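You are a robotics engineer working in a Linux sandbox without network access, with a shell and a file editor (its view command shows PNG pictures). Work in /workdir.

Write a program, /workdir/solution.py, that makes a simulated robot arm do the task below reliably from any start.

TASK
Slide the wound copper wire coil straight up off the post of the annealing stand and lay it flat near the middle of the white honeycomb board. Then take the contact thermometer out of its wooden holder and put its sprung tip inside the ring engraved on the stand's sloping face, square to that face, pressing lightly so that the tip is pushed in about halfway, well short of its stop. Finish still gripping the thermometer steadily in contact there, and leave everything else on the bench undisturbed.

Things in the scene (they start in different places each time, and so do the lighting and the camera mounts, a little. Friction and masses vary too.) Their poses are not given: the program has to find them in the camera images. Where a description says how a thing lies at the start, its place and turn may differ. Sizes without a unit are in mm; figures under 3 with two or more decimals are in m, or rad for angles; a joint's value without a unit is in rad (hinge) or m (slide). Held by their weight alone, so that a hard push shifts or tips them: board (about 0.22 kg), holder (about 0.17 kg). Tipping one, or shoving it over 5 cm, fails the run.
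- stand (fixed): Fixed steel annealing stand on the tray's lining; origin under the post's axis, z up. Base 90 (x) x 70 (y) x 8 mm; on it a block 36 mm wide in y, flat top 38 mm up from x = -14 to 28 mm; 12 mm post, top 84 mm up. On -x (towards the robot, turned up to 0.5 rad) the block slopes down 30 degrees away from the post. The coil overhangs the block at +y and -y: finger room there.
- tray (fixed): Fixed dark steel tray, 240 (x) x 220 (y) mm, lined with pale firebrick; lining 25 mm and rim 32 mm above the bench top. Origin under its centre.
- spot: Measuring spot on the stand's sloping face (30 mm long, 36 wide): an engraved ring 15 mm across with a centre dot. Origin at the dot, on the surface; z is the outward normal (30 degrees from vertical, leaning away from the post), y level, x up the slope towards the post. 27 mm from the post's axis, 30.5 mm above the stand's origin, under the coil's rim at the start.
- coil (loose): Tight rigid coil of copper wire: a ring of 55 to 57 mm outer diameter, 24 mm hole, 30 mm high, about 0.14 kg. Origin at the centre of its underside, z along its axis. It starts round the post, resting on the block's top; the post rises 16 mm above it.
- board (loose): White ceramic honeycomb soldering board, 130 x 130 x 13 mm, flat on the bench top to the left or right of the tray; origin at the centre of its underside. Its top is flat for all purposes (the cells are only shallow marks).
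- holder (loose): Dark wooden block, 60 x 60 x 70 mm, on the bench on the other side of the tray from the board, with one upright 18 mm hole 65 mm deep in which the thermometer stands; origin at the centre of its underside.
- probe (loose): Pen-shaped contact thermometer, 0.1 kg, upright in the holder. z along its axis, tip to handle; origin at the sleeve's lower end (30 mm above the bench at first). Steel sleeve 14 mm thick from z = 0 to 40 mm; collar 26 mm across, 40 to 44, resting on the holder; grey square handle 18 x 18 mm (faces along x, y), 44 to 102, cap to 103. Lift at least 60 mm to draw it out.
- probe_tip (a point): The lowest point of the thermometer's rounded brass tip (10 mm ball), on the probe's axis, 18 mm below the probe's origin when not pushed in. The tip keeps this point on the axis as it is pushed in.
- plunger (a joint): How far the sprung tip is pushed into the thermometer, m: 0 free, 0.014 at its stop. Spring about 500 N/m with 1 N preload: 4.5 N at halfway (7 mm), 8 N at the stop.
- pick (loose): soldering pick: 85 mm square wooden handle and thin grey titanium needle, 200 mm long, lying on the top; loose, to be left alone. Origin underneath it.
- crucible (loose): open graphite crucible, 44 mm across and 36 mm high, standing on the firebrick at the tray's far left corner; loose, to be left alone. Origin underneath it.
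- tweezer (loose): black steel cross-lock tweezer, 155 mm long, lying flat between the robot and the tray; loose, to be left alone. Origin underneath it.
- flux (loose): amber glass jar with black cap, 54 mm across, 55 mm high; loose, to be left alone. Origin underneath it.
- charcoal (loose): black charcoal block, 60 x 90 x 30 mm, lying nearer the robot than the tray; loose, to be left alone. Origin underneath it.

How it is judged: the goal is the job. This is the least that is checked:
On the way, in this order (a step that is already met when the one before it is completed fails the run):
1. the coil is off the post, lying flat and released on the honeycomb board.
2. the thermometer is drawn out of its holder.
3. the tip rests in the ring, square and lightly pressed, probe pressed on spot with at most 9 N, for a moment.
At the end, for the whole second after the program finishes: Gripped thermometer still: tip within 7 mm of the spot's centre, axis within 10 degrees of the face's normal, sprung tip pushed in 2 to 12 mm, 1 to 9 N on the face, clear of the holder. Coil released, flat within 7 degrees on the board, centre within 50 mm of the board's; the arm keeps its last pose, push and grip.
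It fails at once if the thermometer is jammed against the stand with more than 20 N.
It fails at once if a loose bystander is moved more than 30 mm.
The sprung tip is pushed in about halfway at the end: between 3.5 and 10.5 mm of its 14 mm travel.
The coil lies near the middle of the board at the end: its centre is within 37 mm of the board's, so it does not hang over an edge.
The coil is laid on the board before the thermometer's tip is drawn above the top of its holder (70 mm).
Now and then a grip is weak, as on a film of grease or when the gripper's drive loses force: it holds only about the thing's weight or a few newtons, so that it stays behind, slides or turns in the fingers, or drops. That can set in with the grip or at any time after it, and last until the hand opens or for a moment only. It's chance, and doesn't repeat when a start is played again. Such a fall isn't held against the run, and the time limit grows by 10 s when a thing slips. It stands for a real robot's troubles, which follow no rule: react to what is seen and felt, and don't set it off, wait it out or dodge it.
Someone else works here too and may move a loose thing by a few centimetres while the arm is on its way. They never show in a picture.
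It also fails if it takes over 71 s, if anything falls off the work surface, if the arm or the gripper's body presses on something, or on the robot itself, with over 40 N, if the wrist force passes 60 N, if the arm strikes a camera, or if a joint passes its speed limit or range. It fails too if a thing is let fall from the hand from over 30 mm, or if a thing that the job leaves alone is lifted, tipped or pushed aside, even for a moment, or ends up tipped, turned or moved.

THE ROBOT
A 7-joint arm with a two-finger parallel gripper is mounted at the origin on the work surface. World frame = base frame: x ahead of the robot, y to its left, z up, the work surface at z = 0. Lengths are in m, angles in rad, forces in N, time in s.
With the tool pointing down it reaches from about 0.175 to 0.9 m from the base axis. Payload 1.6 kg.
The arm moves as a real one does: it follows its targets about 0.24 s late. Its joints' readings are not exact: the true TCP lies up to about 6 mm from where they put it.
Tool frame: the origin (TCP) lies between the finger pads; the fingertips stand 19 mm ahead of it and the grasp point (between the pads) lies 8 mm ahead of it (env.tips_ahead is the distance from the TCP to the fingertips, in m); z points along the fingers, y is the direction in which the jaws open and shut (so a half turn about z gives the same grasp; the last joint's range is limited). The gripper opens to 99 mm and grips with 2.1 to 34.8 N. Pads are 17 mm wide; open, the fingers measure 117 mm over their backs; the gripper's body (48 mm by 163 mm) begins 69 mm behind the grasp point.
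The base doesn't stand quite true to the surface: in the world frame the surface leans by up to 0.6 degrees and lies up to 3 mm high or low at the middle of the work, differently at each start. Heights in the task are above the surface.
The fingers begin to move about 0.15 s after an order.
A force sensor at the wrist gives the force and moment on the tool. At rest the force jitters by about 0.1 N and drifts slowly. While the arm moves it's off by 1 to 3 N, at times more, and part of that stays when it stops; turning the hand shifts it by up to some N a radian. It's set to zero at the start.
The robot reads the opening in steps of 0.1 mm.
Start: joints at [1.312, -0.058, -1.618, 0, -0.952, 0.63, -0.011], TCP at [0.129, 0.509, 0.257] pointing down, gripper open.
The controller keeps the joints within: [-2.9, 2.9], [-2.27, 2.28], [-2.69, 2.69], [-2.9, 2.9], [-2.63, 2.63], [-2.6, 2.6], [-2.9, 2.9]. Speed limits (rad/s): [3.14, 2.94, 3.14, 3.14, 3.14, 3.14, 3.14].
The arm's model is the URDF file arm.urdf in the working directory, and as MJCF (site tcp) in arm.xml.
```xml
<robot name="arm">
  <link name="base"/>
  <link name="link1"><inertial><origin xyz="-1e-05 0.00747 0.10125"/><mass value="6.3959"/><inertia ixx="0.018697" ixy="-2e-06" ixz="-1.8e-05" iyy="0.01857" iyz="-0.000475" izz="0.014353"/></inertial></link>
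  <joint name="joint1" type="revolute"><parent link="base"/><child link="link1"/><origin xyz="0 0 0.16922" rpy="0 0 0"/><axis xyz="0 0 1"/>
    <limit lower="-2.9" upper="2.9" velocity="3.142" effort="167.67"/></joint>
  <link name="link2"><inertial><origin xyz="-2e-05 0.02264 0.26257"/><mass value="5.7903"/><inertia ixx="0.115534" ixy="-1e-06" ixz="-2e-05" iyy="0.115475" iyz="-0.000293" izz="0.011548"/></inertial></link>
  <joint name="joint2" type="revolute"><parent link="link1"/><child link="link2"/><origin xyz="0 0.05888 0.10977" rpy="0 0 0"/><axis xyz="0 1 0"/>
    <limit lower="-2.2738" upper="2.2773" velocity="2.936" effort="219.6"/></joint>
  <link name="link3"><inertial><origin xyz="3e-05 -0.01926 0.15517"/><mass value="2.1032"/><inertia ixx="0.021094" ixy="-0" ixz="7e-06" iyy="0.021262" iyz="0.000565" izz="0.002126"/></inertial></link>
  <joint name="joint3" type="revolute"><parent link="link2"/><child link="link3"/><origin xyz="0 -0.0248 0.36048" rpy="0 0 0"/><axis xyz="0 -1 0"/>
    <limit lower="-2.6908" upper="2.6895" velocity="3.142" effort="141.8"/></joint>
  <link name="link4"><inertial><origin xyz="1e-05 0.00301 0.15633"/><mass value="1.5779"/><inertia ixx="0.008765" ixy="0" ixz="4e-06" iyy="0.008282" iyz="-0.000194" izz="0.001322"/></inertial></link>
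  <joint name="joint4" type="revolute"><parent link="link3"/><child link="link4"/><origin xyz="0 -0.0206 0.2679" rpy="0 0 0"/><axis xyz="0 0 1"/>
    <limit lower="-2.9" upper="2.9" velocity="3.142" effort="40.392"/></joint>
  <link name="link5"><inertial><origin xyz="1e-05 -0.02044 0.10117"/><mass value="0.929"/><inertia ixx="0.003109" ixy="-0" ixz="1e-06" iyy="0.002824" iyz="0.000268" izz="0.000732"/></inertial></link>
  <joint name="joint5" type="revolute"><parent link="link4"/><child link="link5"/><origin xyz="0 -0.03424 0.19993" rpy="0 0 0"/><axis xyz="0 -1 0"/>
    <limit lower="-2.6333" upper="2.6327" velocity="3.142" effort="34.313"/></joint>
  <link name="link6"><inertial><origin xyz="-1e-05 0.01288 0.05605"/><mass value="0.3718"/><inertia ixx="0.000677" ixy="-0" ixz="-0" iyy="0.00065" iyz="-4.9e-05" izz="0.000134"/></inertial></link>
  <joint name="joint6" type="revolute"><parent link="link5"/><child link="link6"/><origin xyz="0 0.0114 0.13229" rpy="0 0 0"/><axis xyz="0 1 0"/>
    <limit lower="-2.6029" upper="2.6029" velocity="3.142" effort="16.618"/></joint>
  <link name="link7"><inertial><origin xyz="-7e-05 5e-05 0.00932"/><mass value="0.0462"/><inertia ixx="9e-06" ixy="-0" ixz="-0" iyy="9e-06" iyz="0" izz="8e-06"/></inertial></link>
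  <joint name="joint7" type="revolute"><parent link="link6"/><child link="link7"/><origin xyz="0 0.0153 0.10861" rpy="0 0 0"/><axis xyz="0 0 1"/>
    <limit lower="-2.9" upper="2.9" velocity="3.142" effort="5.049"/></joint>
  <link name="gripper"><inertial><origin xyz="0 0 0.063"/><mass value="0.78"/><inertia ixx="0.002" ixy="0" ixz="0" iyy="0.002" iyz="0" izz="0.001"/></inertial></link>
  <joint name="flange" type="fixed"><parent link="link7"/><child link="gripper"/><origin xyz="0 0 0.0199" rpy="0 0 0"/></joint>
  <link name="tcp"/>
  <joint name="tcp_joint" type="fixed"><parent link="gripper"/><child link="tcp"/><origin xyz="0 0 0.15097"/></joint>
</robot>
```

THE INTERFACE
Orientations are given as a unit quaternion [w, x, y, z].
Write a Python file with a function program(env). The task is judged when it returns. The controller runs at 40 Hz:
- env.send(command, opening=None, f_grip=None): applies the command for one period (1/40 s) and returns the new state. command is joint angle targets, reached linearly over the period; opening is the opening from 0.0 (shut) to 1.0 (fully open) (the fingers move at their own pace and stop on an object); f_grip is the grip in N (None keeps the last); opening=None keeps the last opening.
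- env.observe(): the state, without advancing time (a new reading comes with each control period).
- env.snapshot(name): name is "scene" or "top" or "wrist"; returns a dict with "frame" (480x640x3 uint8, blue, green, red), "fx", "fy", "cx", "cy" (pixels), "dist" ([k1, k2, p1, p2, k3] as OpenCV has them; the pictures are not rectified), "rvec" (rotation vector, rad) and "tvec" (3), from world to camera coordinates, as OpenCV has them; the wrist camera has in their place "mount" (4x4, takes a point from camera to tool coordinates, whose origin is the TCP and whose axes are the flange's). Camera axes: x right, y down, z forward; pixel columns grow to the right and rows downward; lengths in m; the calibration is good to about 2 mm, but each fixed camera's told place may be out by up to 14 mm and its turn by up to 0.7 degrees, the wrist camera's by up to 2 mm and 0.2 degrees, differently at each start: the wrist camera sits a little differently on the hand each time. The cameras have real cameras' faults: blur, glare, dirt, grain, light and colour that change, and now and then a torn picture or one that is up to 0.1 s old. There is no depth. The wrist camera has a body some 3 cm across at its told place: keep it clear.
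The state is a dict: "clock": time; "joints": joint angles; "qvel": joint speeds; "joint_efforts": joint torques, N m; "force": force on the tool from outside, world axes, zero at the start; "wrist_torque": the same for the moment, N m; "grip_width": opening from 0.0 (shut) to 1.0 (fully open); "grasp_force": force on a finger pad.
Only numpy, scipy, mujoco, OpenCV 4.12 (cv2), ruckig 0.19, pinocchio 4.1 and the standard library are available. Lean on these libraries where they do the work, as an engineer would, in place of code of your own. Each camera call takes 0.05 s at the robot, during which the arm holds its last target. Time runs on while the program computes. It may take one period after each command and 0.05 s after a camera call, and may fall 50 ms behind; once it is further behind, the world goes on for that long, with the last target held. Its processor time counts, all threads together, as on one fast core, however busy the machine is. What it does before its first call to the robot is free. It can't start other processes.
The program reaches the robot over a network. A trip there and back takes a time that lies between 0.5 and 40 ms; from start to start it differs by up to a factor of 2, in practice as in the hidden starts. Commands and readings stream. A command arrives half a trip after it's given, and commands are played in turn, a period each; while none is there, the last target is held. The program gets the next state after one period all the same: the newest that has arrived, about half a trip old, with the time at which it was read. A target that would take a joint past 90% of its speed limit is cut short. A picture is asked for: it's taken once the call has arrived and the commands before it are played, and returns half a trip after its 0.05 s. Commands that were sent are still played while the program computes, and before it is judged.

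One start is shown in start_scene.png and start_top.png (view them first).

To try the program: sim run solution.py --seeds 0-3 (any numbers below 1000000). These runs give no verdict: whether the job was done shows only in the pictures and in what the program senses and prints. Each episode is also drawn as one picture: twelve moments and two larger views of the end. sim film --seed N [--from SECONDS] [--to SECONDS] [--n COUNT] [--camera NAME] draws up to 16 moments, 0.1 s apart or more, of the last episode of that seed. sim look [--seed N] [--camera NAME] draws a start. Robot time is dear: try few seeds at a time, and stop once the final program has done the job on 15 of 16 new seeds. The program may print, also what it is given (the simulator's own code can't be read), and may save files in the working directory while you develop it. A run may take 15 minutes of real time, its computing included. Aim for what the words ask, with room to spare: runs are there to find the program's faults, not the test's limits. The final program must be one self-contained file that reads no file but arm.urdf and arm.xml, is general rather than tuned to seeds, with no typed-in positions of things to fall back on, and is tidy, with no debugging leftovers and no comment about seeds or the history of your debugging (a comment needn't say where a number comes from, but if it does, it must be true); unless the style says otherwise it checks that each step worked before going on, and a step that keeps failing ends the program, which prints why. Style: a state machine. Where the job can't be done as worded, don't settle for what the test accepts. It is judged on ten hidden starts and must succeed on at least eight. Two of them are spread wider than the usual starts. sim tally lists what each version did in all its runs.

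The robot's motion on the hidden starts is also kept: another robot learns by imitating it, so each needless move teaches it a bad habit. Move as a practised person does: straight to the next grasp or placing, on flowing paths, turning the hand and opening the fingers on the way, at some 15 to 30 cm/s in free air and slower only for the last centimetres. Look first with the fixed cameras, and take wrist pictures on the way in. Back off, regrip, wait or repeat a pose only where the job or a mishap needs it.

View /workdir/start_scene.png

View /workdir/start_top.png

```bash
cd /workdir; ls -la; cat arm.xml; sim --help; sim run --help; sim look --help; sim film --help; nproc; python -V
```

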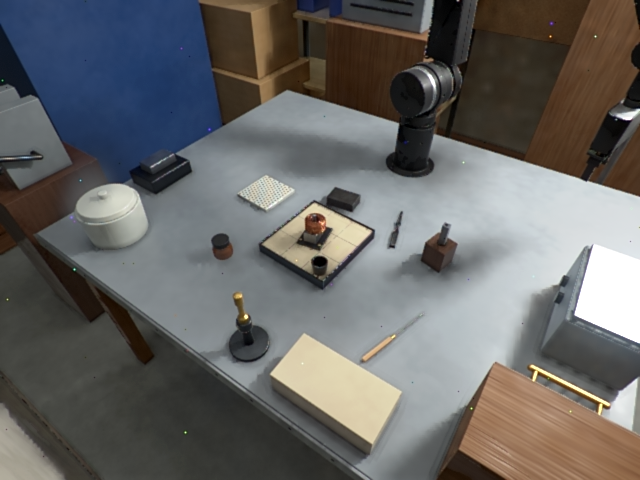

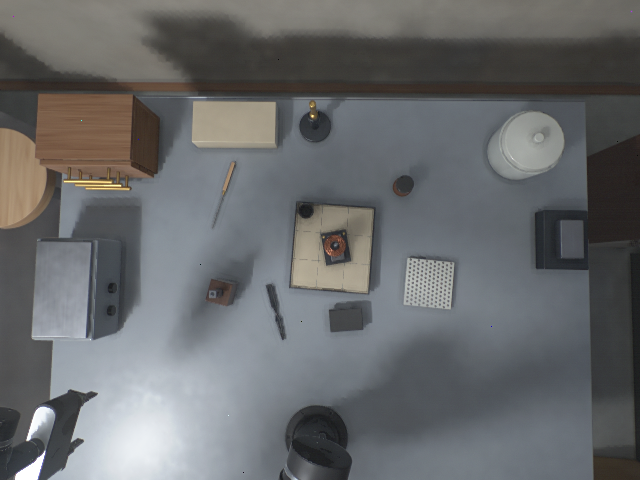

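```text
total 704
drwxr-xr-x  3 agent agent   4096 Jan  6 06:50 .
drwxr-xr-x 23 root  root    4096 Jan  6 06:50 ..
-rw-r--r--  1 agent agent   3472 Jan  1  1970 arm.urdf
-rw-r--r--  1 agent agent   2408 Jan  1  1970 arm.xml
drwxr-xr-x  2 agent agent   4096 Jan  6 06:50 pics
-rw-r--r--  1 agent agent 343811 Jan  1  1970 start_scene.png
-rw-r--r--  1 agent agent 354531 Jan  1  1970 start_top.png
<mujoco model="arm">
  <compiler angle="radian" eulerseq="XYZ"/>
  <worldbody>
    <body name="link1" pos="0 0 0.16922" euler="0 0 0">
      <joint name="joint1" axis="0 0 1" range="-2.9 2.9" armature="4.28"/>
      <inertial pos="-1e-05 0.00747 0.10125" mass="6.3959" fullinertia="0.018697 0.01857 0.014353 -2e-06 -1.8e-05 -0.000475"/>
      <body name="link2" pos="0 0.05888 0.10977" euler="0 0 0">
        <joint name="joint2" axis="0 1 0" range="-2.2738 2.2773" armature="11"/>
        <inertial pos="-2e-05 0.02264 0.26257" mass="5.7903" fullinertia="0.115534 0.115475 0.011548 -1e-06 -2e-05 -0.000293"/>
        <body name="link3" pos="0 -0.0248 0.36048" euler="0 0 0">
          <joint name="joint3" axis="0 -1 0" range="-2.6908 2.6895" armature="3.93"/>
          <inertial pos="3e-05 -0.01926 0.15517" mass="2.1032" fullinertia="0.021094 0.021262 0.002126 -0 7e-06 0.000565"/>
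          <body name="link4" pos="0 -0.0206 0.2679" euler="0 0 0">
            <joint name="joint4" axis="0 0 1" range="-2.9 2.9" armature="0.351"/>
            <inertial pos="1e-05 0.00301 0.15633" mass="1.5779" fullinertia="0.008765 0.008282 0.001322 0 4e-06 -0.000194"/>
            <body name="link5" pos="0 -0.03424 0.19993" euler="0 0 0">
              <joint name="joint5" axis="0 -1 0" range="-2.6333 2.6327" armature="0.252"/>
              <inertial pos="1e-05 -0.02044 0.10117" mass="0.929" fullinertia="0.003109 0.002824 0.000732 -0 1e-06 0.000268"/>
              <body name="link6" pos="0 0.0114 0.13229" euler="0 0 0">
                <joint name="joint6" axis="0 1 0" range="-2.6029 2.6029" armature="0.119"/>
                <inertial pos="-1e-05 0.01288 0.05605" mass="0.3718" fullinertia="0.000677 0.00065 0.000134 -0 -0 -4.9e-05"/>
                <body name="link7" pos="0 0.0153 0.10861" euler="0 0 0">
                  <joint name="joint7" axis="0 0 1" range="-2.9 2.9" armature="0.00923"/>
                  <inertial pos="-7e-05 5e-05 0.00932" mass="0.0462" fullinertia="9e-06 9e-06 8e-06 -0 -0 0"/>
                  <body name="gripper" pos="0 0 0.0199" euler="0 0 0">
                    <inertial pos="0 0 0.063" mass="0.78" diaginertia="0.002 0.002 0.001"/>
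                    <site name="tcp" pos="0 0 0.15097"/>
                  </body>
                </body>
              </body>
            </body>
          </body>
        </body>
      </body>
    </body>
  </worldbody>
</mujoco>usage: sim [-h] {run,look,film,tally} ...

positional arguments:
  {run,look,film,tally}

options:
  -h, --help            show this help message and exit
usage: sim run [-h] [--seeds SEEDS] [--film] program

positional arguments:
  program

options:
  -h, --help     show this help message and exit
  --seeds SEEDS
  --film
usage: sim look [-h] [--seed SEED] [--camera CAMERA]

options:
  -h, --help       show this help message and exit
  --seed SEED
  --camera CAMERA
usage: sim film [-h] [--seed SEED] [--from START] [--to STOP] [--n N]
                [--camera CAMERA]

options:
  -h, --help       show this help message and exit
  --seed SEED
  --from START
  --to STOP
  --n N
  --camera CAMERA
4
Python 3.13.15
```

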